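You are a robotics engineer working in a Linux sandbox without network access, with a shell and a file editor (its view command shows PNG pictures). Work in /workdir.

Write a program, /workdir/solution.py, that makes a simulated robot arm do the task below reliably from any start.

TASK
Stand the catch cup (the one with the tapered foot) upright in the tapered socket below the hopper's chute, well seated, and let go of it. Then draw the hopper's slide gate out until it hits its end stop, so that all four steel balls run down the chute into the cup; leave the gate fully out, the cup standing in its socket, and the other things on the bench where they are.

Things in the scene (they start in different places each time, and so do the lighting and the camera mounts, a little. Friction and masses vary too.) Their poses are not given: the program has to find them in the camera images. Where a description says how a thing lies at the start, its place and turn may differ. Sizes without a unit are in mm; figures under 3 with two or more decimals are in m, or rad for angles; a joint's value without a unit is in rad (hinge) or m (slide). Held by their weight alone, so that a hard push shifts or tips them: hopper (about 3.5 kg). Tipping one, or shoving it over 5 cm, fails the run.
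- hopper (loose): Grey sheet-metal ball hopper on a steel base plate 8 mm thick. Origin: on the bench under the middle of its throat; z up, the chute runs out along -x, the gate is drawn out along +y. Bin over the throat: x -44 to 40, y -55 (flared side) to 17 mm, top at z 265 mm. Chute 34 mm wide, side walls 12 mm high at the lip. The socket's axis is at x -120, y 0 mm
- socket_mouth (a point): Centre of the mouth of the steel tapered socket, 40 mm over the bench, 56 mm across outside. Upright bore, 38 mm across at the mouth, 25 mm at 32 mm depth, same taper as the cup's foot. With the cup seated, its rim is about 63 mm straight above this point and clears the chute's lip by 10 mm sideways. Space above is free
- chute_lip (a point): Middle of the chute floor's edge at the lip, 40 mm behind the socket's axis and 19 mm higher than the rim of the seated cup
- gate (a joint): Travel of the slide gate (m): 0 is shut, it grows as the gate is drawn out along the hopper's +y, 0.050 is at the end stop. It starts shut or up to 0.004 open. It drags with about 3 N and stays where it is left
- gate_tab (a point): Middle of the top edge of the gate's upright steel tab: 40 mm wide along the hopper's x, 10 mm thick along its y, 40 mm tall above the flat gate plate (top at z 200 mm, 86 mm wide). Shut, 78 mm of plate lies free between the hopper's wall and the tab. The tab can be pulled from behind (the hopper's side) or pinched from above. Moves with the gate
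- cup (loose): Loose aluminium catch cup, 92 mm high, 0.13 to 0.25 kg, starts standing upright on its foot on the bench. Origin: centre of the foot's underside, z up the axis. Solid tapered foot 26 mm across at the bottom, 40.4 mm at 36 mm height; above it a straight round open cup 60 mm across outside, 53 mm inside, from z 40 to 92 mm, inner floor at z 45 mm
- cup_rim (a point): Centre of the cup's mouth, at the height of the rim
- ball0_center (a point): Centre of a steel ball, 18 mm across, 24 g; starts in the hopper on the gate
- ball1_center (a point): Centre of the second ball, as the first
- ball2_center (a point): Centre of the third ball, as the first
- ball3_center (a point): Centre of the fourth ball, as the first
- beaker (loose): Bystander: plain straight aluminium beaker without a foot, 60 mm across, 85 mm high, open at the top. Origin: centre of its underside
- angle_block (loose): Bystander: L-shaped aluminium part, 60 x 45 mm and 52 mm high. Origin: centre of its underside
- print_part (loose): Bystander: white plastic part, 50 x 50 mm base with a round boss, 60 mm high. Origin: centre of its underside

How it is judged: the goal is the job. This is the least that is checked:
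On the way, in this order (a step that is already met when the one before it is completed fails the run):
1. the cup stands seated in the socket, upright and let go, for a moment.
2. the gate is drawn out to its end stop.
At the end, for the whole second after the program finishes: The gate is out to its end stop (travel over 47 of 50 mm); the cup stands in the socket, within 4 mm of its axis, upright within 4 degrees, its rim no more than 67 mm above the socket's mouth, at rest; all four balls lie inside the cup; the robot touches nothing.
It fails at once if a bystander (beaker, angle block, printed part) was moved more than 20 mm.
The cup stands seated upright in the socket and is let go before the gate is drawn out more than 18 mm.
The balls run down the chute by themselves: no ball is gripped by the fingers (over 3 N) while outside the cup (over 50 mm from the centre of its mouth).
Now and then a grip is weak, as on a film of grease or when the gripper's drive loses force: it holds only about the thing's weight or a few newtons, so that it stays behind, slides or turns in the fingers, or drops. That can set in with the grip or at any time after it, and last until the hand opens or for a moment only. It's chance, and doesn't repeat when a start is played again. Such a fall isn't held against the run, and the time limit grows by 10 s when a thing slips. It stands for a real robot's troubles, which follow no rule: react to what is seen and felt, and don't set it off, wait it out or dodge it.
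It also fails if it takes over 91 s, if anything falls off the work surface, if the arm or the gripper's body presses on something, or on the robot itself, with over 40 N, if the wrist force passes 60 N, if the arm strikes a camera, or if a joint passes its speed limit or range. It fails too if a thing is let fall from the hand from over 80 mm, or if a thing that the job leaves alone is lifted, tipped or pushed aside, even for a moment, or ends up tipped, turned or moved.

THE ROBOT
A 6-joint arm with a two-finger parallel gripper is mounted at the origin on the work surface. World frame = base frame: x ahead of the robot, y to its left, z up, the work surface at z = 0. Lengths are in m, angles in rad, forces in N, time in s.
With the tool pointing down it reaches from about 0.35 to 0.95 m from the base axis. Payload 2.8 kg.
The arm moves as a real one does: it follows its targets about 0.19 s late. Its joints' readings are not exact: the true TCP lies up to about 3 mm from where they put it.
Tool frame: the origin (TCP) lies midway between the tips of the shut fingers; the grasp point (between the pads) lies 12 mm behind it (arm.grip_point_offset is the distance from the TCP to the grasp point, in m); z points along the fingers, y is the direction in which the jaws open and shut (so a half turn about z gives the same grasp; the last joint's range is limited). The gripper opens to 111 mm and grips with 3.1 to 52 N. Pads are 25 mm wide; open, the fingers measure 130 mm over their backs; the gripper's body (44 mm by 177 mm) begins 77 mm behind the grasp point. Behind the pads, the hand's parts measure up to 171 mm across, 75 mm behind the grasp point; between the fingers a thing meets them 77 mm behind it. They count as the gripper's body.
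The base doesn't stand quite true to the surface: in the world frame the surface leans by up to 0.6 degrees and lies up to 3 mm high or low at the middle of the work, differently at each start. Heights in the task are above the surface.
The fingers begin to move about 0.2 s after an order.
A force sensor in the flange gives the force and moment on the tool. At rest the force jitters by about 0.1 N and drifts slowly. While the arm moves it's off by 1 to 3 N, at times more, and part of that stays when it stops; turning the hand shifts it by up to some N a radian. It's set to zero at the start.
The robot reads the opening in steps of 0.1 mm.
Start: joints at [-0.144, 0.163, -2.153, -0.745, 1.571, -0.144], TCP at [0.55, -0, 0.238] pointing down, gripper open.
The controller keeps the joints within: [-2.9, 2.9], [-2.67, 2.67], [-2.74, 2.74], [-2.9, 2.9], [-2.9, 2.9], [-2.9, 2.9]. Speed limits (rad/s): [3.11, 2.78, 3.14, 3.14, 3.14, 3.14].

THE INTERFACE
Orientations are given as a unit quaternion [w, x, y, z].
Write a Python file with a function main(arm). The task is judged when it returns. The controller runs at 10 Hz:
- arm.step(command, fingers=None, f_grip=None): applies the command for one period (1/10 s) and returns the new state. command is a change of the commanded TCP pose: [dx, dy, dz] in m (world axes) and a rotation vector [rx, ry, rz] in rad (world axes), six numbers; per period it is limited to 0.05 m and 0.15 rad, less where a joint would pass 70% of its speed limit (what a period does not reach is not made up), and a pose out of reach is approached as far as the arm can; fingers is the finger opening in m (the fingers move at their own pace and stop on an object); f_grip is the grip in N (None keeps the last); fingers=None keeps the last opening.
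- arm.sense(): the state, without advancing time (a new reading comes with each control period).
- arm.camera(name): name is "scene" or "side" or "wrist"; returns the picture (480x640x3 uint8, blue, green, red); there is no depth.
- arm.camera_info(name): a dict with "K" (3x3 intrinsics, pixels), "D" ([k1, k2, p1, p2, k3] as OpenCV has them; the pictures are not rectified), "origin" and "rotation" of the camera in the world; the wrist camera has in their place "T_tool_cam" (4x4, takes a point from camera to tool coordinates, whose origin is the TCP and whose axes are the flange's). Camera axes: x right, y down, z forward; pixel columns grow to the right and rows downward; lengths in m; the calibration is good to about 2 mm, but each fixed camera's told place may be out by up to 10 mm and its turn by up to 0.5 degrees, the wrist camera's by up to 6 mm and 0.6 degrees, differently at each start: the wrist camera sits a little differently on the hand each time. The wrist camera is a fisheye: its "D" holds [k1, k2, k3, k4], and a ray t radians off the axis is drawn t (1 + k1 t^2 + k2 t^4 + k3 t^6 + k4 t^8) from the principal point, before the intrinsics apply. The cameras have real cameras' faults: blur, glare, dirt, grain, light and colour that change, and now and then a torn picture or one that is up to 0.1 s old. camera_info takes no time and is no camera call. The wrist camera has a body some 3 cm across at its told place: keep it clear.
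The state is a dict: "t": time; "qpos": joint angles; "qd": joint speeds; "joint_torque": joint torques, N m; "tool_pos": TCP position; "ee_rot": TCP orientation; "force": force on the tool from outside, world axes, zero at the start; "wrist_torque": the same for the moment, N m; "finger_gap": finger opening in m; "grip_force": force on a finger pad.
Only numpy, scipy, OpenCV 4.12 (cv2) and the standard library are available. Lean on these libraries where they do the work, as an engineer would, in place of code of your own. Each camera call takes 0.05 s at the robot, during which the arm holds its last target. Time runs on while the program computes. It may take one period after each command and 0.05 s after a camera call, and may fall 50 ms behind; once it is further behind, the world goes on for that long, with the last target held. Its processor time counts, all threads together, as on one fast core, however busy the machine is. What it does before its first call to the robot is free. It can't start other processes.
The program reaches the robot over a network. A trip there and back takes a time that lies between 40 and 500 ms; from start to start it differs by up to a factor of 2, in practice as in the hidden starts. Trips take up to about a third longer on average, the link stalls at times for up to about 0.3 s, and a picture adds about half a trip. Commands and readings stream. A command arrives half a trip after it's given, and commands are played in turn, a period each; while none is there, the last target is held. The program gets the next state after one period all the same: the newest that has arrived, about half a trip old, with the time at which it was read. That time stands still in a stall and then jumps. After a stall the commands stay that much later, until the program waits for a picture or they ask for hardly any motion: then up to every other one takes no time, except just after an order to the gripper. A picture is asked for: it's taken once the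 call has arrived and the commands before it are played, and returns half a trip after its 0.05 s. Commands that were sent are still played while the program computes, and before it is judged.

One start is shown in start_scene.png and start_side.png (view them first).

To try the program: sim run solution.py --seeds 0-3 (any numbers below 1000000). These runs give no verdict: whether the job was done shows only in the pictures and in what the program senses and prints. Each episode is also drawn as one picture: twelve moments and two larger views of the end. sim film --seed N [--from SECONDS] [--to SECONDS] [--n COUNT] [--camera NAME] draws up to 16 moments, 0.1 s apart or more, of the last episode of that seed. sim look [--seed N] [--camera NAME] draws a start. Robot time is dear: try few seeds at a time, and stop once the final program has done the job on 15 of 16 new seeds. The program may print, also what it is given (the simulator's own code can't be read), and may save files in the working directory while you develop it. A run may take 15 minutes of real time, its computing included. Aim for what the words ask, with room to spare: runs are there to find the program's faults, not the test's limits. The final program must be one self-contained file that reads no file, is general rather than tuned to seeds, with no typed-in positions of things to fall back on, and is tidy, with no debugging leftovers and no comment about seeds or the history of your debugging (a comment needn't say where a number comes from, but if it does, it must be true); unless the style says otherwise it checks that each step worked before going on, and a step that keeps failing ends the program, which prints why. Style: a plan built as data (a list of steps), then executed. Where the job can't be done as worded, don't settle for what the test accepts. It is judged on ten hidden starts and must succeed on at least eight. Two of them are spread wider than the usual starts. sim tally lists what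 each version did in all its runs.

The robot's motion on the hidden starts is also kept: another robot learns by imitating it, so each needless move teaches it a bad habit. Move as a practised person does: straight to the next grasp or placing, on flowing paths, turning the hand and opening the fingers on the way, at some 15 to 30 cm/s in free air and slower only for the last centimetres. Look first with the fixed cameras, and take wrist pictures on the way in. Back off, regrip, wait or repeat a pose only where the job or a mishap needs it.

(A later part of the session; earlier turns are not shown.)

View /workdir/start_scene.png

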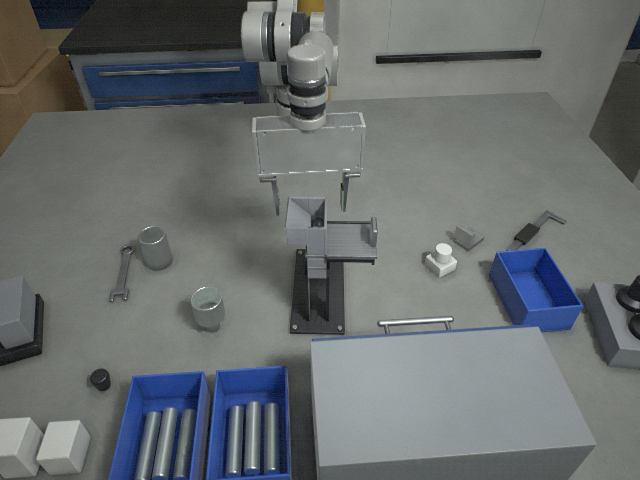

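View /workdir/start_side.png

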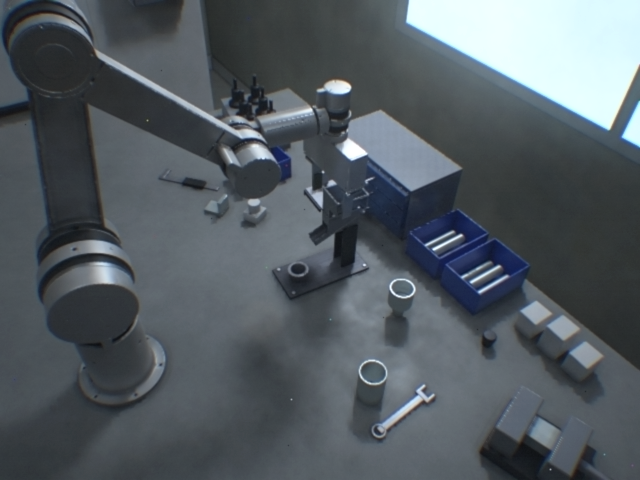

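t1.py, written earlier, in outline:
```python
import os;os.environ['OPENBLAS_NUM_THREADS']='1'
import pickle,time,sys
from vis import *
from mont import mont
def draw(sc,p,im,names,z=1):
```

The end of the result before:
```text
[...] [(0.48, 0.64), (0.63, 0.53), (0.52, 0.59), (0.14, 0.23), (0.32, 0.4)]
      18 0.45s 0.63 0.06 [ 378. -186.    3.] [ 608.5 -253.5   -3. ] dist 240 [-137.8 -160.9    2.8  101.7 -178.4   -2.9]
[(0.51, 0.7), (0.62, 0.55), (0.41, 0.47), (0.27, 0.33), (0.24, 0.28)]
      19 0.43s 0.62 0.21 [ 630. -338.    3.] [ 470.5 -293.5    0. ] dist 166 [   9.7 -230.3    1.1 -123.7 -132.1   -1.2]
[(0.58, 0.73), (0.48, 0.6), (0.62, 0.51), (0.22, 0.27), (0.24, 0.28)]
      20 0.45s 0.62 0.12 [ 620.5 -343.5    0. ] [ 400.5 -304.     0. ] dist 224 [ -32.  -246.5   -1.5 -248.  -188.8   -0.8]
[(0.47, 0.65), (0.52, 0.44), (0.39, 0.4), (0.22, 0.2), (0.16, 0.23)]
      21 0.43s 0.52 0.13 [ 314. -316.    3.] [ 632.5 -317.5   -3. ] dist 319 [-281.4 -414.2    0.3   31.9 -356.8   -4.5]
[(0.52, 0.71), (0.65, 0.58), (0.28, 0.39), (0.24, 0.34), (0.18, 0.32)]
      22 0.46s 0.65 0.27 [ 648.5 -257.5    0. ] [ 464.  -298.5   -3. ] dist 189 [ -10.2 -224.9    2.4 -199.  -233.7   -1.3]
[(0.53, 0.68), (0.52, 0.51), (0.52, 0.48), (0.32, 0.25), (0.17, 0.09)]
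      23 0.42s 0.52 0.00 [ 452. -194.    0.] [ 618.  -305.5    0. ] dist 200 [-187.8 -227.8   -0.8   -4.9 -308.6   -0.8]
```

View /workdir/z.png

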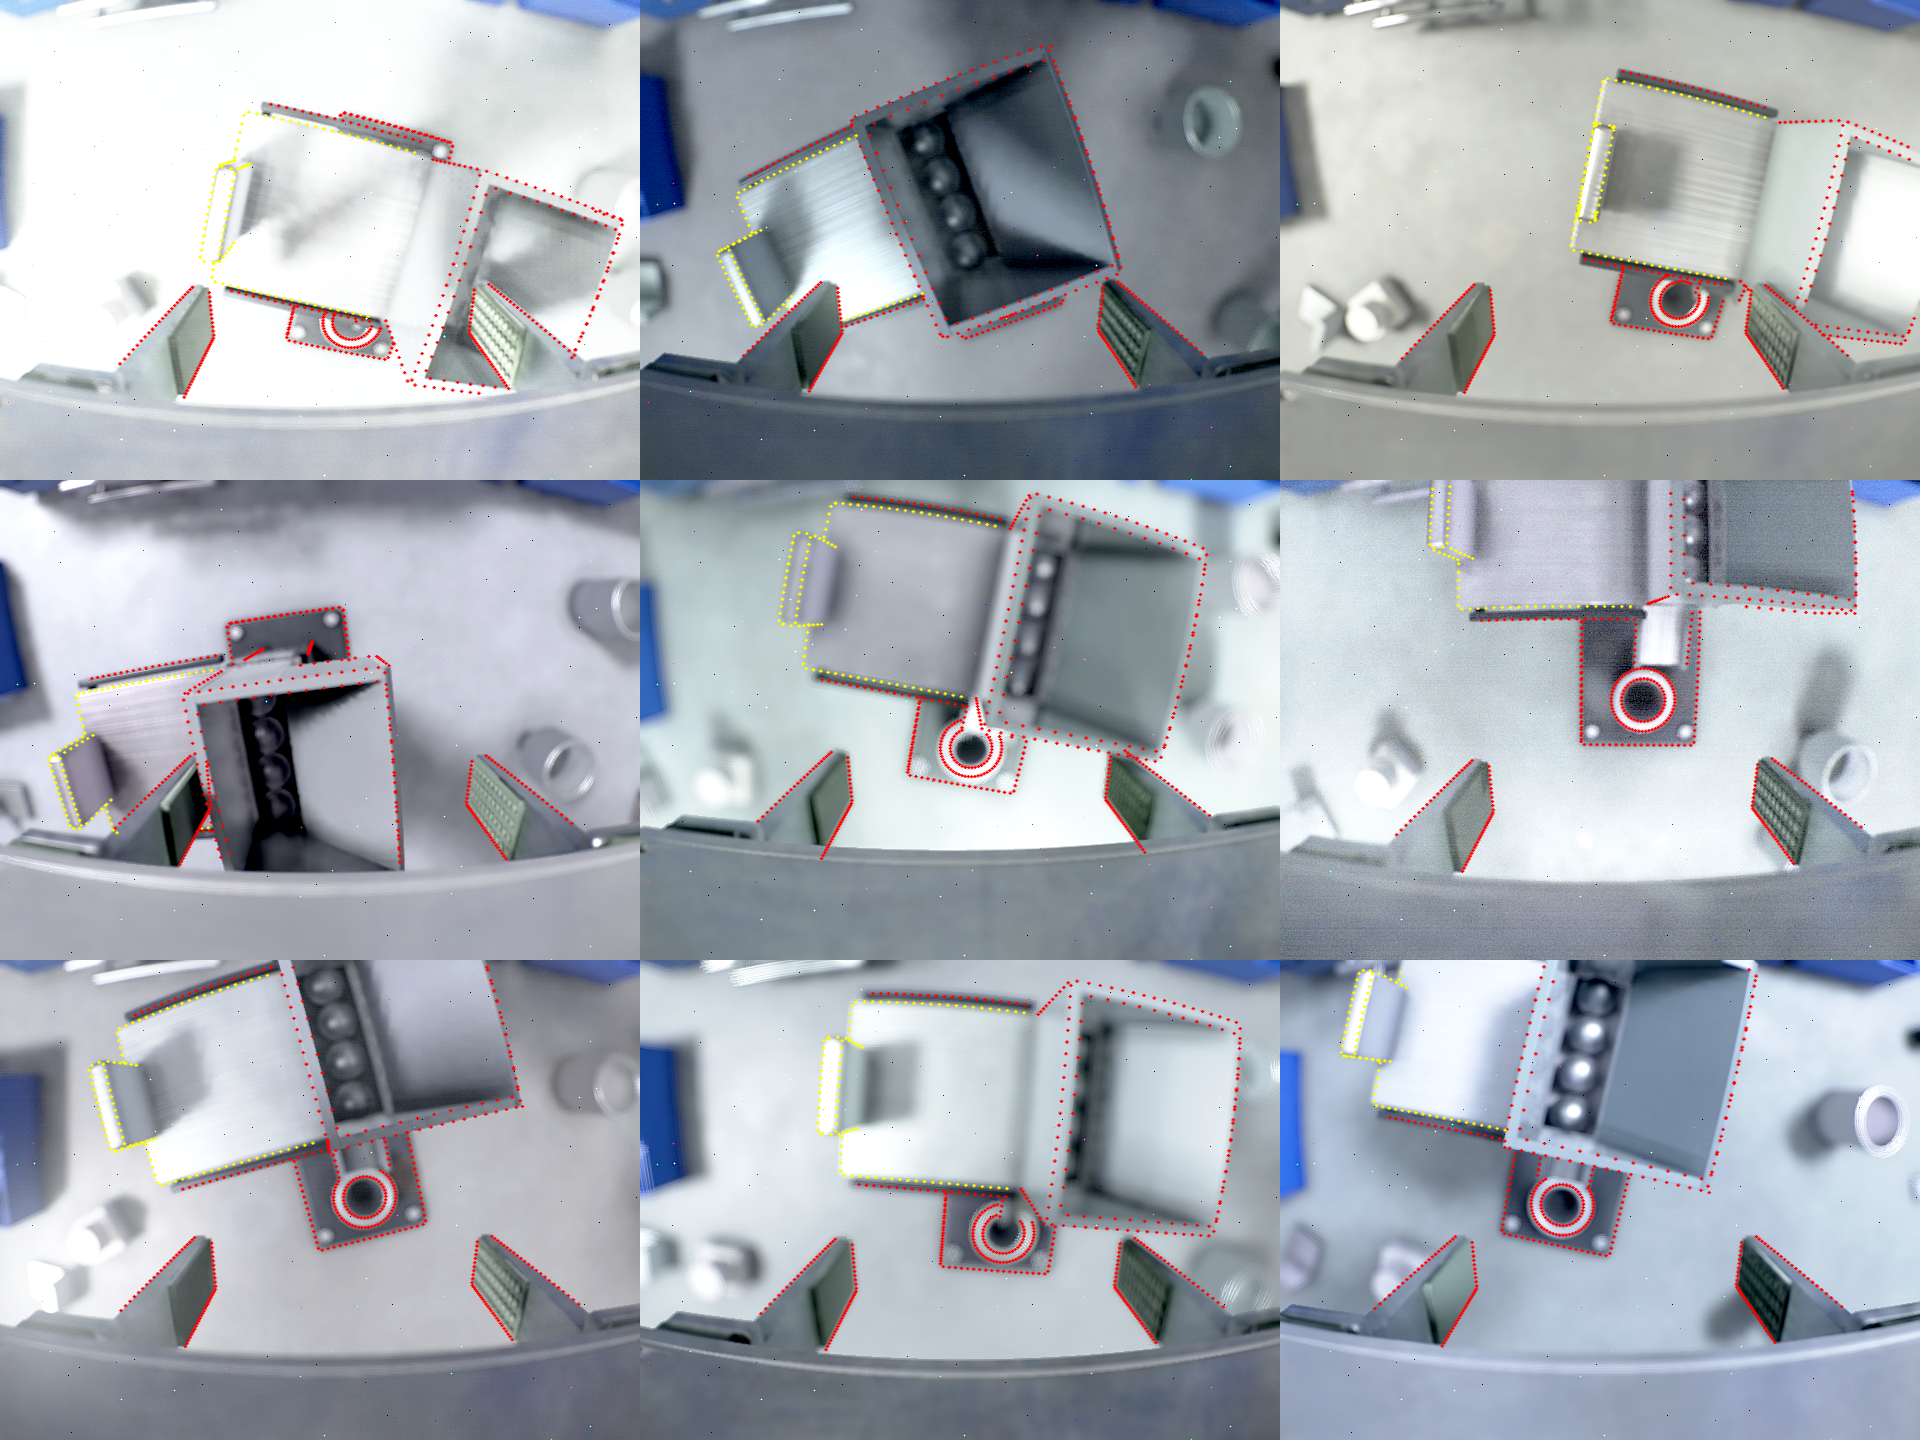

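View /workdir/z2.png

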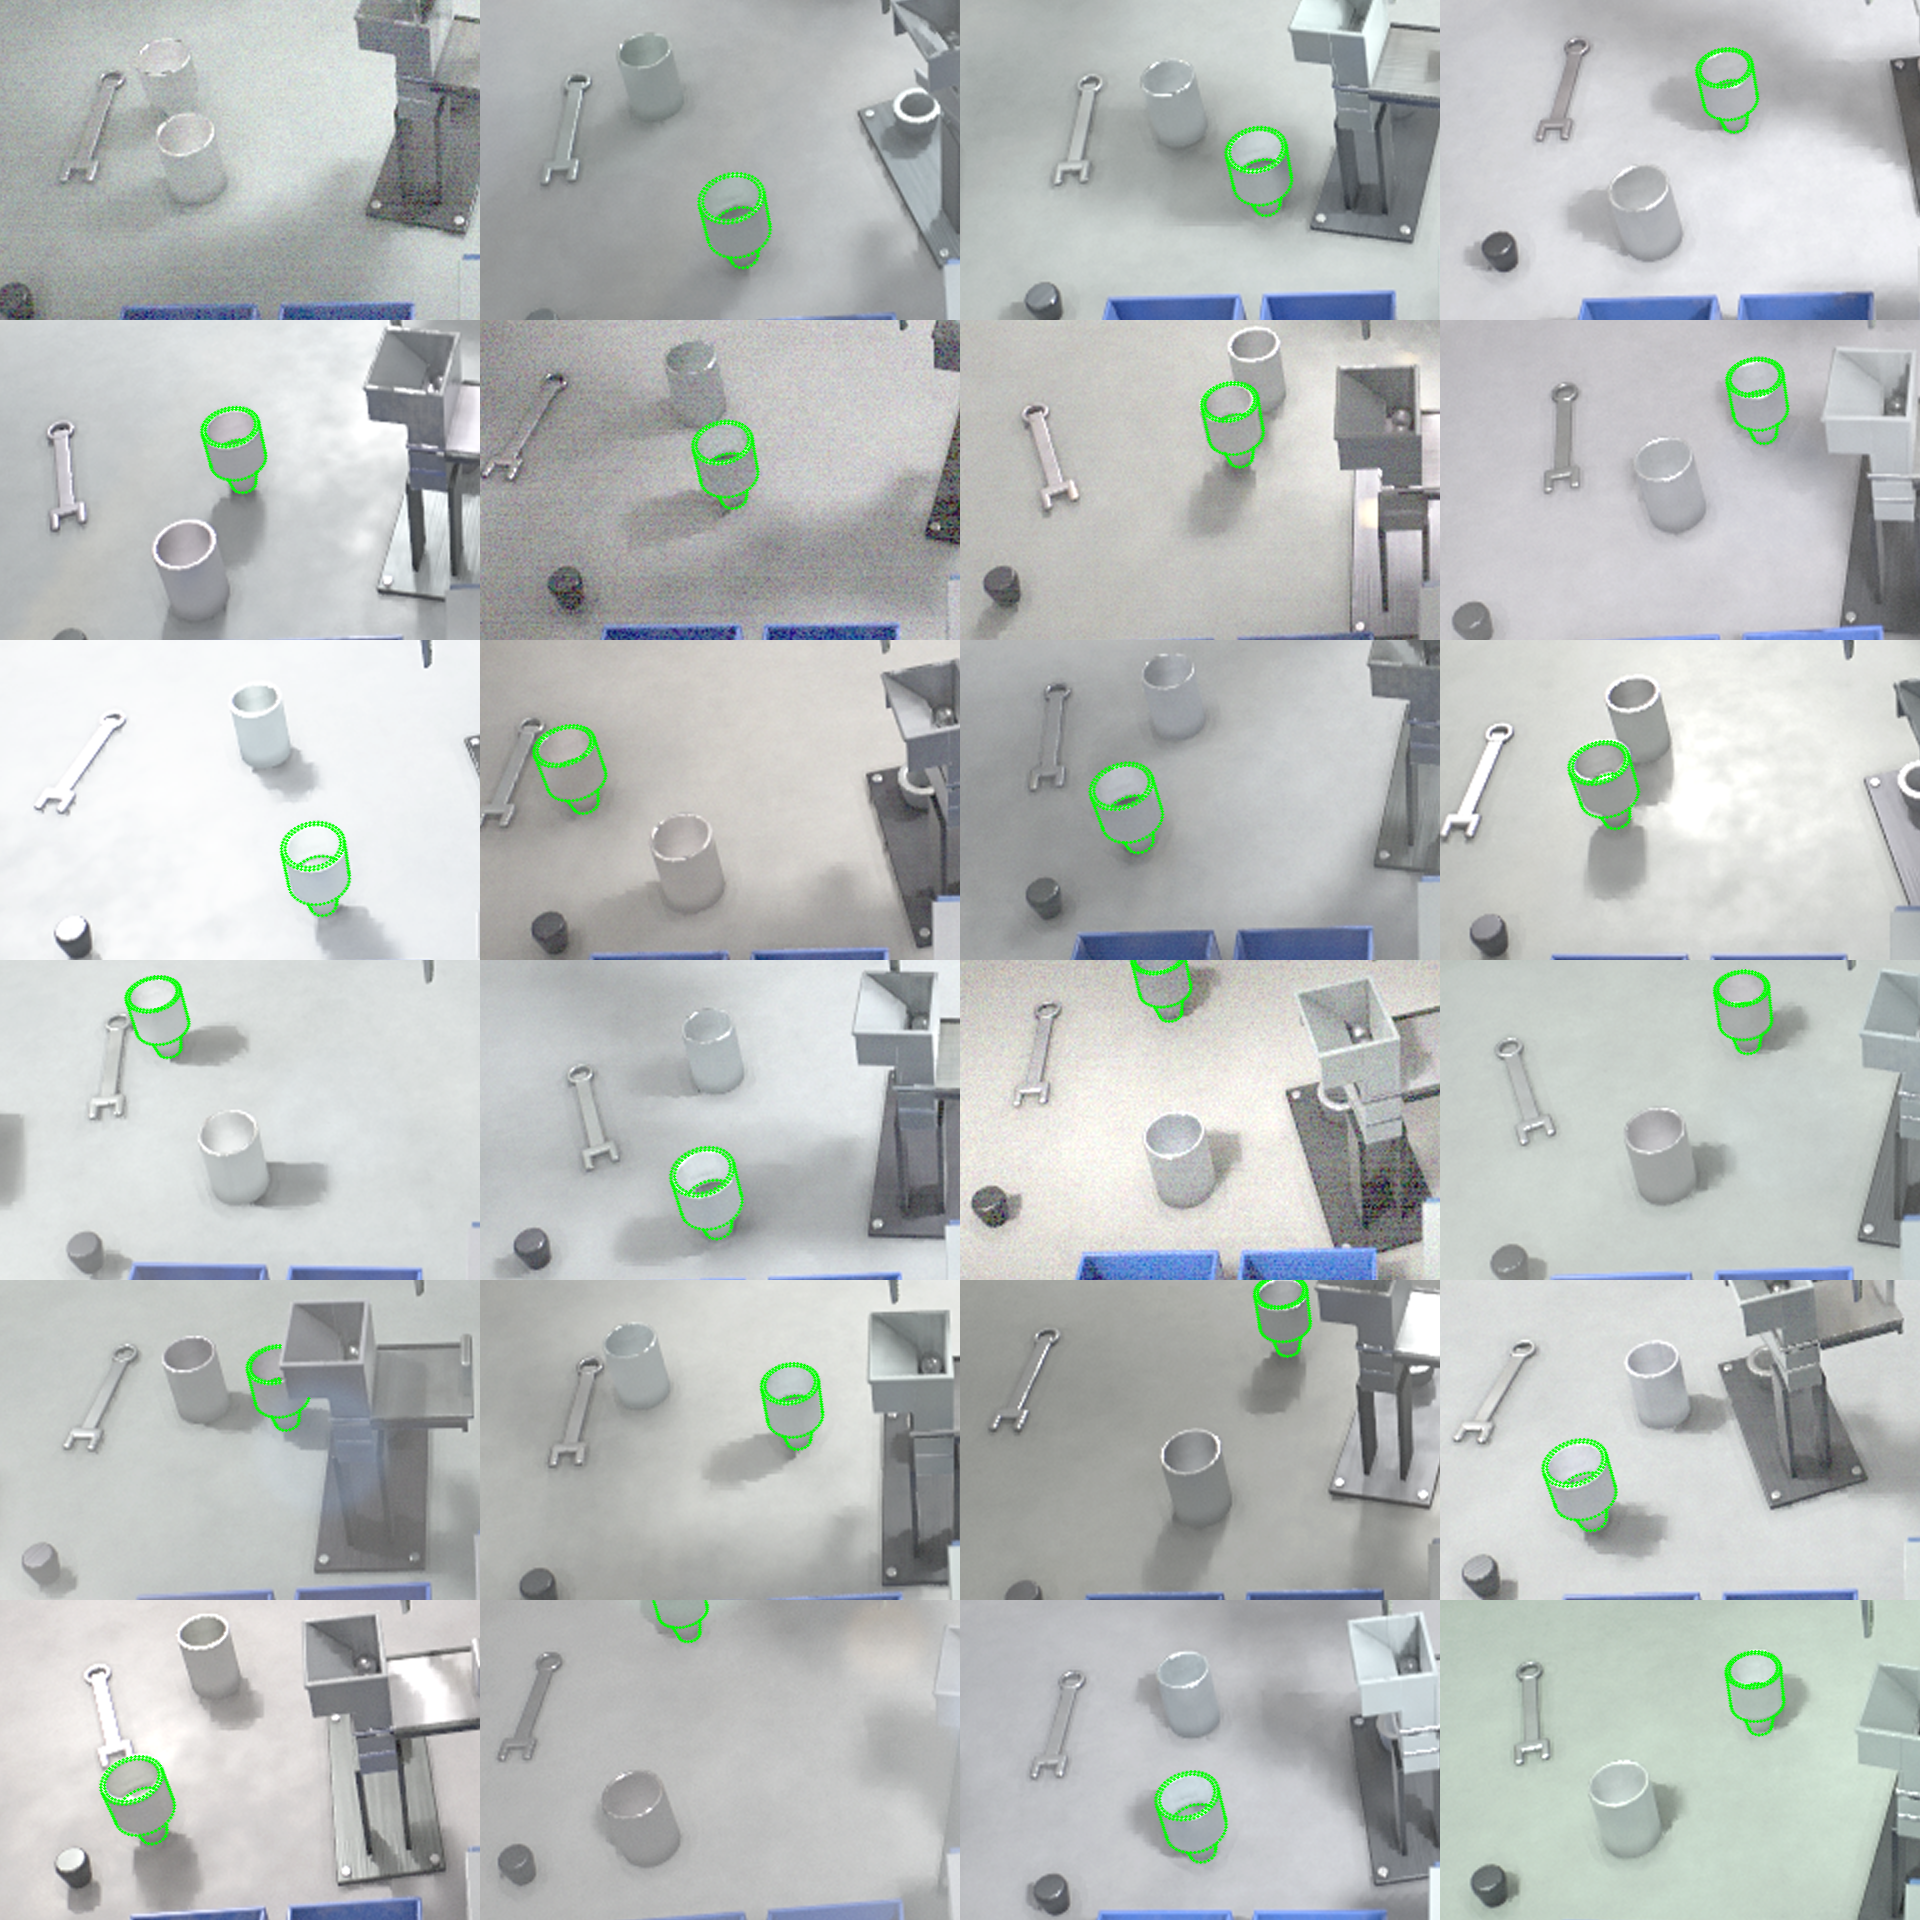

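```bash
cd /workdir; cat > probe2.py <<'E'
import numpy as np,pickle
def main(arm):
    log=[];pics=[]
    def go(d,n,**k):
        w=np.sin(np.pi*(np.arange(n)+.5)/n)**2;w/=w.sum()
        for a in w: log.append((np.array(d)*a,arm.step(np.array(d)*a,**k)))
    go([0,0,.12,0,0,0],10)
    go([-.1,-.2,0,0,-.3,0],14,fingers=.04)
    go([0,0,0,0,0,1.3],16,fingers=.09)
    pics.append((arm.camera('scene'),arm.sense()));pics.append((arm.camera('side'),arm.sense()))
    go([.1,0,-.1,-.3,0,0],12);go([0]*6,6)
    pickle.dump((log,pics,{c:arm.camera_info(c) for c in('scene','side','wrist')}),open('data/kin.pkl','wb'))
E
sim run probe2.py --seeds 22
cat > kin.py <<'E'
from t1 import *
from scipy.optimize import least_squares
log,pics,info=pickle.load(open('data/kin.pkl','rb'))
np.set_printoptions(precision=4)
def fk(q,p,sg):
    h,a,b,c,d,e,f,g=p
    return pose((0,0,h),(0,0,q[0]))@pose((f,d,0),(0,q[1],0))@pose((0,0,a),(0,-q[2],0))@pose((g,0,b),(0,q[3],0))@pose((0,0,c),(0,0,sg[0]*(q[4]-np.pi/2)))@pose((e,0,0),(0,np.pi/2,0))@pose((0,0,0),(0,0,np.pi+sg[1]*q[5]))
for sg in((1,1),(-1,1)):
    def res(p):
        r=[]
        for _,s in log:
            T=fk(s['qpos'],p,sg);U=quat_pose(s['tool_pos'],s['ee_rot']);r+=[*(T-U)[:3,3],*rotvec_of(T[:3,:3]@U[:3,:3].T)]
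        return np.array(r)
    r=least_squares(res,[.2,.5,.4,.2,.08,.35,0,0]);print(sg,r.x,abs(r.fun).max())
np.set_printoptions(precision=1)
c=np.array([.5495,.0001,.2378])
for i,(d,s) in enumerate(log):
    c=c+d[:3];print(i,'%.2f'%s['t'],c*1e3,s['tool_pos']*1e3,s['force'],'%.1f'%(s['finger_gap']*1e3))
print([p[1]['t'] for p in pics])
ims=[]
for (im,s),c in zip(pics,('scene','side')):
    p=Picture(c,im,info[c],s);sc=Scene(info);im=cv2.resize(im,None,fx=3,fy=3,interpolation=cv2.INTER_CUBIC)
    P=[(x,y,z) for x in(-22,22) for y in(-88,88) for z in(-88,-170)]+[(0,0,-z) for z in range(0,401,50)]+[(68,-8,-163)]
    for u in p.project(apply(inv(sc.poses[c])@p.tool,np.array(P)*MM)):cv2.circle(im,tuple(np.int32(u*3+1)),3,(0,0,255),-1)
    u=int(u[0]*3);ims.append(im[:1100,u-500:u+400])
mont(ims,2,'z.png')
E
python3 kin.py
```

View /workdir/z.png

```text
seed 22: ran (7.71 s)
  peaks (forces smoothed over 0.04 s; joint_speed as a share of its limit): {'wrist_N': 0.85, 'joint_speed': 0.5}
seed 22 drawn, picture: /workdir/pics/film_26_22.png
1 run
(1, 1) [ 0.2974  0.4161  0.3506  0.2192  0.0791  0.2319  0.     -0.    ] 2.6572835598592803e-10
(-1, 1) [-0.0587  0.1229  0.2351  0.2047  0.0916 -0.1363 -0.0084 -0.2659] 0.4440235395739829
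0 0.03 [549.5   0.1 238.4] [549.5   0.1 237.8] [ 0.  -0.1 -0. ] 111.0
1 0.11 [549.5   0.1 243.3] [549.5   0.1 237.8] [ 0.1  0.1 -0. ] 111.0
2 0.23 [549.5   0.1 255.3] [549.5   0.1 237.8] [-0. -0.  0.] 111.0
3 0.32 [549.5   0.1 274.4] [549.5   0.1 237.9] [ 0.1 -0.1  0.1] 111.0
4 0.44 [549.5   0.1 297.8] [548.    0.3 241.8] [-0.9 -0.5 -0.8] 111.0
5 0.54 [549.5   0.1 321.2] [548.9   0.2 254.3] [ 1.  -0.1 -0.5] 111.0
6 0.63 [549.5   0.1 340.3] [549.3   0.1 270.7] [ 0.7  1.6 -0.6] 111.0
7 0.72 [549.5   0.1 352.3] [549.8   0.  290.7] [ 0.2 -0.6 -0.6] 111.0
8 0.84 [549.5   0.1 357.2] [550.3  -0.1 317.2] [-1.1 -0.4 -0.8] 111.0
9 0.94 [549.5   0.1 357.8] [550.4  -0.1 335.8] [-0.8 -0.5 -0.4] 111.0
10 1.03 [549.3  -0.3 357.8] [550.2  -0.  347.4] [-0.2 -0.4 -0.5] 111.0
11 1.14 [547.8  -3.4 357.8] [549.9   0.  354.5] [0.5 0.  0.1] 111.0
12 1.21 [543.7 -11.5 357.8] [549.9   0.  356.1] [-0.6 -0.4 -0.2] 111.0
13 1.33 [536.6 -25.7 357.8] [549.6   0.1 356.9] [-0.3 -0.1 -0.8] 109.0
14 1.44 [526.3 -46.2 357.8] [548.9  -2.2 359.2] [ 0.8  0.9 -0. ] 97.7
15 1.53 [513.6 -71.7 357.8] [545.7  -9.3 359.3] [-1.1 -0.3  0.6] 86.5
16 1.62 [499.5 -99.9 357.8] [539.7 -20.9 358.6] [ 0.   1.5 -0.7] 75.3
17 1.74 [ 485.4 -128.1  357.8] [529.3 -42.3 358.9] [ 0.4  1.3 -0.4] 60.9
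18 1.82 [ 472.7 -153.6  357.8] [519.9 -61.6 359.2] [-1.5  2.8 -1.2] 50.7
19 1.93 [ 462.4 -174.1  357.8] [506.  -90.1 359.7] [-0.4  0.9  0.6] 41.4
20 2.04 [ 455.3 -188.3  357.8] [ 491.3 -119.6  360.2] [-0.4 -1.6 -0.6] 40.1
21 2.13 [ 451.2 -196.4  357.8] [ 479.4 -143.   360.4] [ 0.9  0.2 -0.3] 40.0
22 2.23 [ 449.7 -199.5  357.8] [ 468.5 -164.3  360.4] [-0.8 -0.3 -1.2] 40.0
23 2.34 [ 449.5 -199.9  357.8] [ 459.6 -181.5  360.2] [-0.9 -0.6  0.3] 40.0
24 2.42 [ 449.5 -199.9  357.8] [ 454.9 -190.5  360. ] [-0.6 -0.1  0.7] 40.0
25 2.54 [ 449.5 -199.9  357.8] [ 451.6 -197.1  359.6] [0.8 0.  0.7] 40.0
26 2.63 [ 449.5 -199.9  357.8] [ 450.6 -198.9  359.1] [ 0.  -0.5  0.5] 40.0
27 2.73 [ 449.5 -199.9  357.8] [ 450.4 -199.3  358.9] [ 0.  -0.5  0.1] 41.4
28 2.83 [ 449.5 -199.9  357.8] [ 450.5 -199.5  359. ] [ 0.7 -0.1 -0.2] 51.3
29 2.90 [ 449.5 -199.9  357.8] [ 450.6 -199.6  359. ] [0.7 0.1 0.5] 59.3
30 3.03 [ 449.5 -199.9  357.8] [ 448.8 -198.2  355.2] [ 0.1  0.4 -0.3] 75.6
31 3.12 [ 449.5 -199.9  357.8] [ 448.9 -198.2  355.6] [-0.2  0.  -0.6] 85.7
32 3.24 [ 449.5 -199.9  357.8] [ 448.8 -198.2  357.1] [ 0.1  1.1 -0.3] 89.7
33 3.33 [ 449.5 -199.9  357.8] [ 448.7 -198.3  358.9] [ 0.7  0.5 -1. ] 89.9
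34 3.44 [ 449.5 -199.9  357.8] [ 448.8 -198.6  359.8] [ 0.8 -1.9 -1. ] 90.0
35 3.53 [ 449.5 -199.9  357.8] [ 448.8 -198.8  359.6] [ 1.2 -1.  -0. ] 90.0
36 3.62 [ 449.5 -199.9  357.8] [ 448.9 -199.   359.4] [ 1.4 -1.3 -0.2] 90.0
37 3.72 [ 449.5 -199.9  357.8] [ 449.1 -199.1  359.4] [ 1.4 -0.8 -1.5] 90.0
38 3.83 [ 449.5 -199.9  357.8] [ 449.1 -200.   359.4] [ 0.4 -0.9 -1.9] 90.0
39 3.92 [ 449.5 -199.9  357.8] [ 448.6 -201.1  359.3] [ 2.4  0.5 -0. ] 90.0
40 4.56 [ 449.8 -199.9  357.5] [ 449.8 -200.1  358.5] [ 2.  -0.5 -0.2] 90.0
41 4.64 [ 452.2 -199.9  355.1] [ 449.9 -200.   358.5] [ 1.8 -0.5 -0. ] 90.0
42 4.69 [ 458.4 -199.9  348.9] [ 450.  -200.   358.5] [ 1.7 -0.6 -0.1] 90.0
43 4.69 [ 468.9 -199.9  338.4] [ 450.  -200.   358.5] [ 1.7 -0.6 -0.1] 90.0
44 4.69 [ 483.1 -199.9  324.2] [ 450.  -200.   358.5] [ 1.7 -0.6 -0.1] 90.0
45 5.05 [ 499.5 -199.9  307.8] [ 453.  -200.3  357.5] [ 2.  -0.2 -0.1] 90.0
46 5.14 [ 515.9 -199.9  291.4] [ 454.2 -201.   357.9] [1.1 0.  0.4] 90.0
47 5.26 [ 530.1 -199.9  277.2] [ 458.7 -201.4  353.7] [ 0.9 -0.3  0.5] 90.0
48 5.36 [ 540.6 -199.9  266.7] [ 467.1 -201.7  345.5] [ 2.4 -1.1  0.3] 90.0
49 5.46 [ 546.8 -199.9  260.5] [ 479.4 -202.1  333.5] [ 2.  -0.6  0.8] 90.0
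50 5.53 [ 549.2 -199.9  258.1] [ 490.4 -202.1  322.4] [2.6 0.1 1.1] 90.0
51 5.65 [ 549.5 -199.9  257.8] [ 508.6 -201.9  303.4] [ 1.7 -0.4  0. ] 90.0
52 5.76 [ 549.5 -199.9  257.8] [ 524.2 -201.3  286.4] [1.8 0.4 1.3] 90.0
53 5.85 [ 549.5 -199.9  257.8] [ 534.8 -200.6  274.3] [ 1.9 -1.3  0.4] 90.0
54 5.96 [ 549.5 -199.9  257.8] [ 543.5 -200.   264.5] [ 1.3 -0.3 -0.6] 90.0
55 6.05 [ 549.5 -199.9  257.8] [ 547.6 -199.8  260.2] [ 1.5 -0.5  0.5] 90.0
56 6.06 [ 549.5 -199.9  257.8] [ 547.8 -199.8  260. ] [ 1.  -0.7  0.1] 90.0
57 6.25 [ 549.5 -199.9  257.8] [ 550.  -200.3  259.8] [ 1.5 -0.4  0.8] 90.0
[4.2167, 4.45]
```

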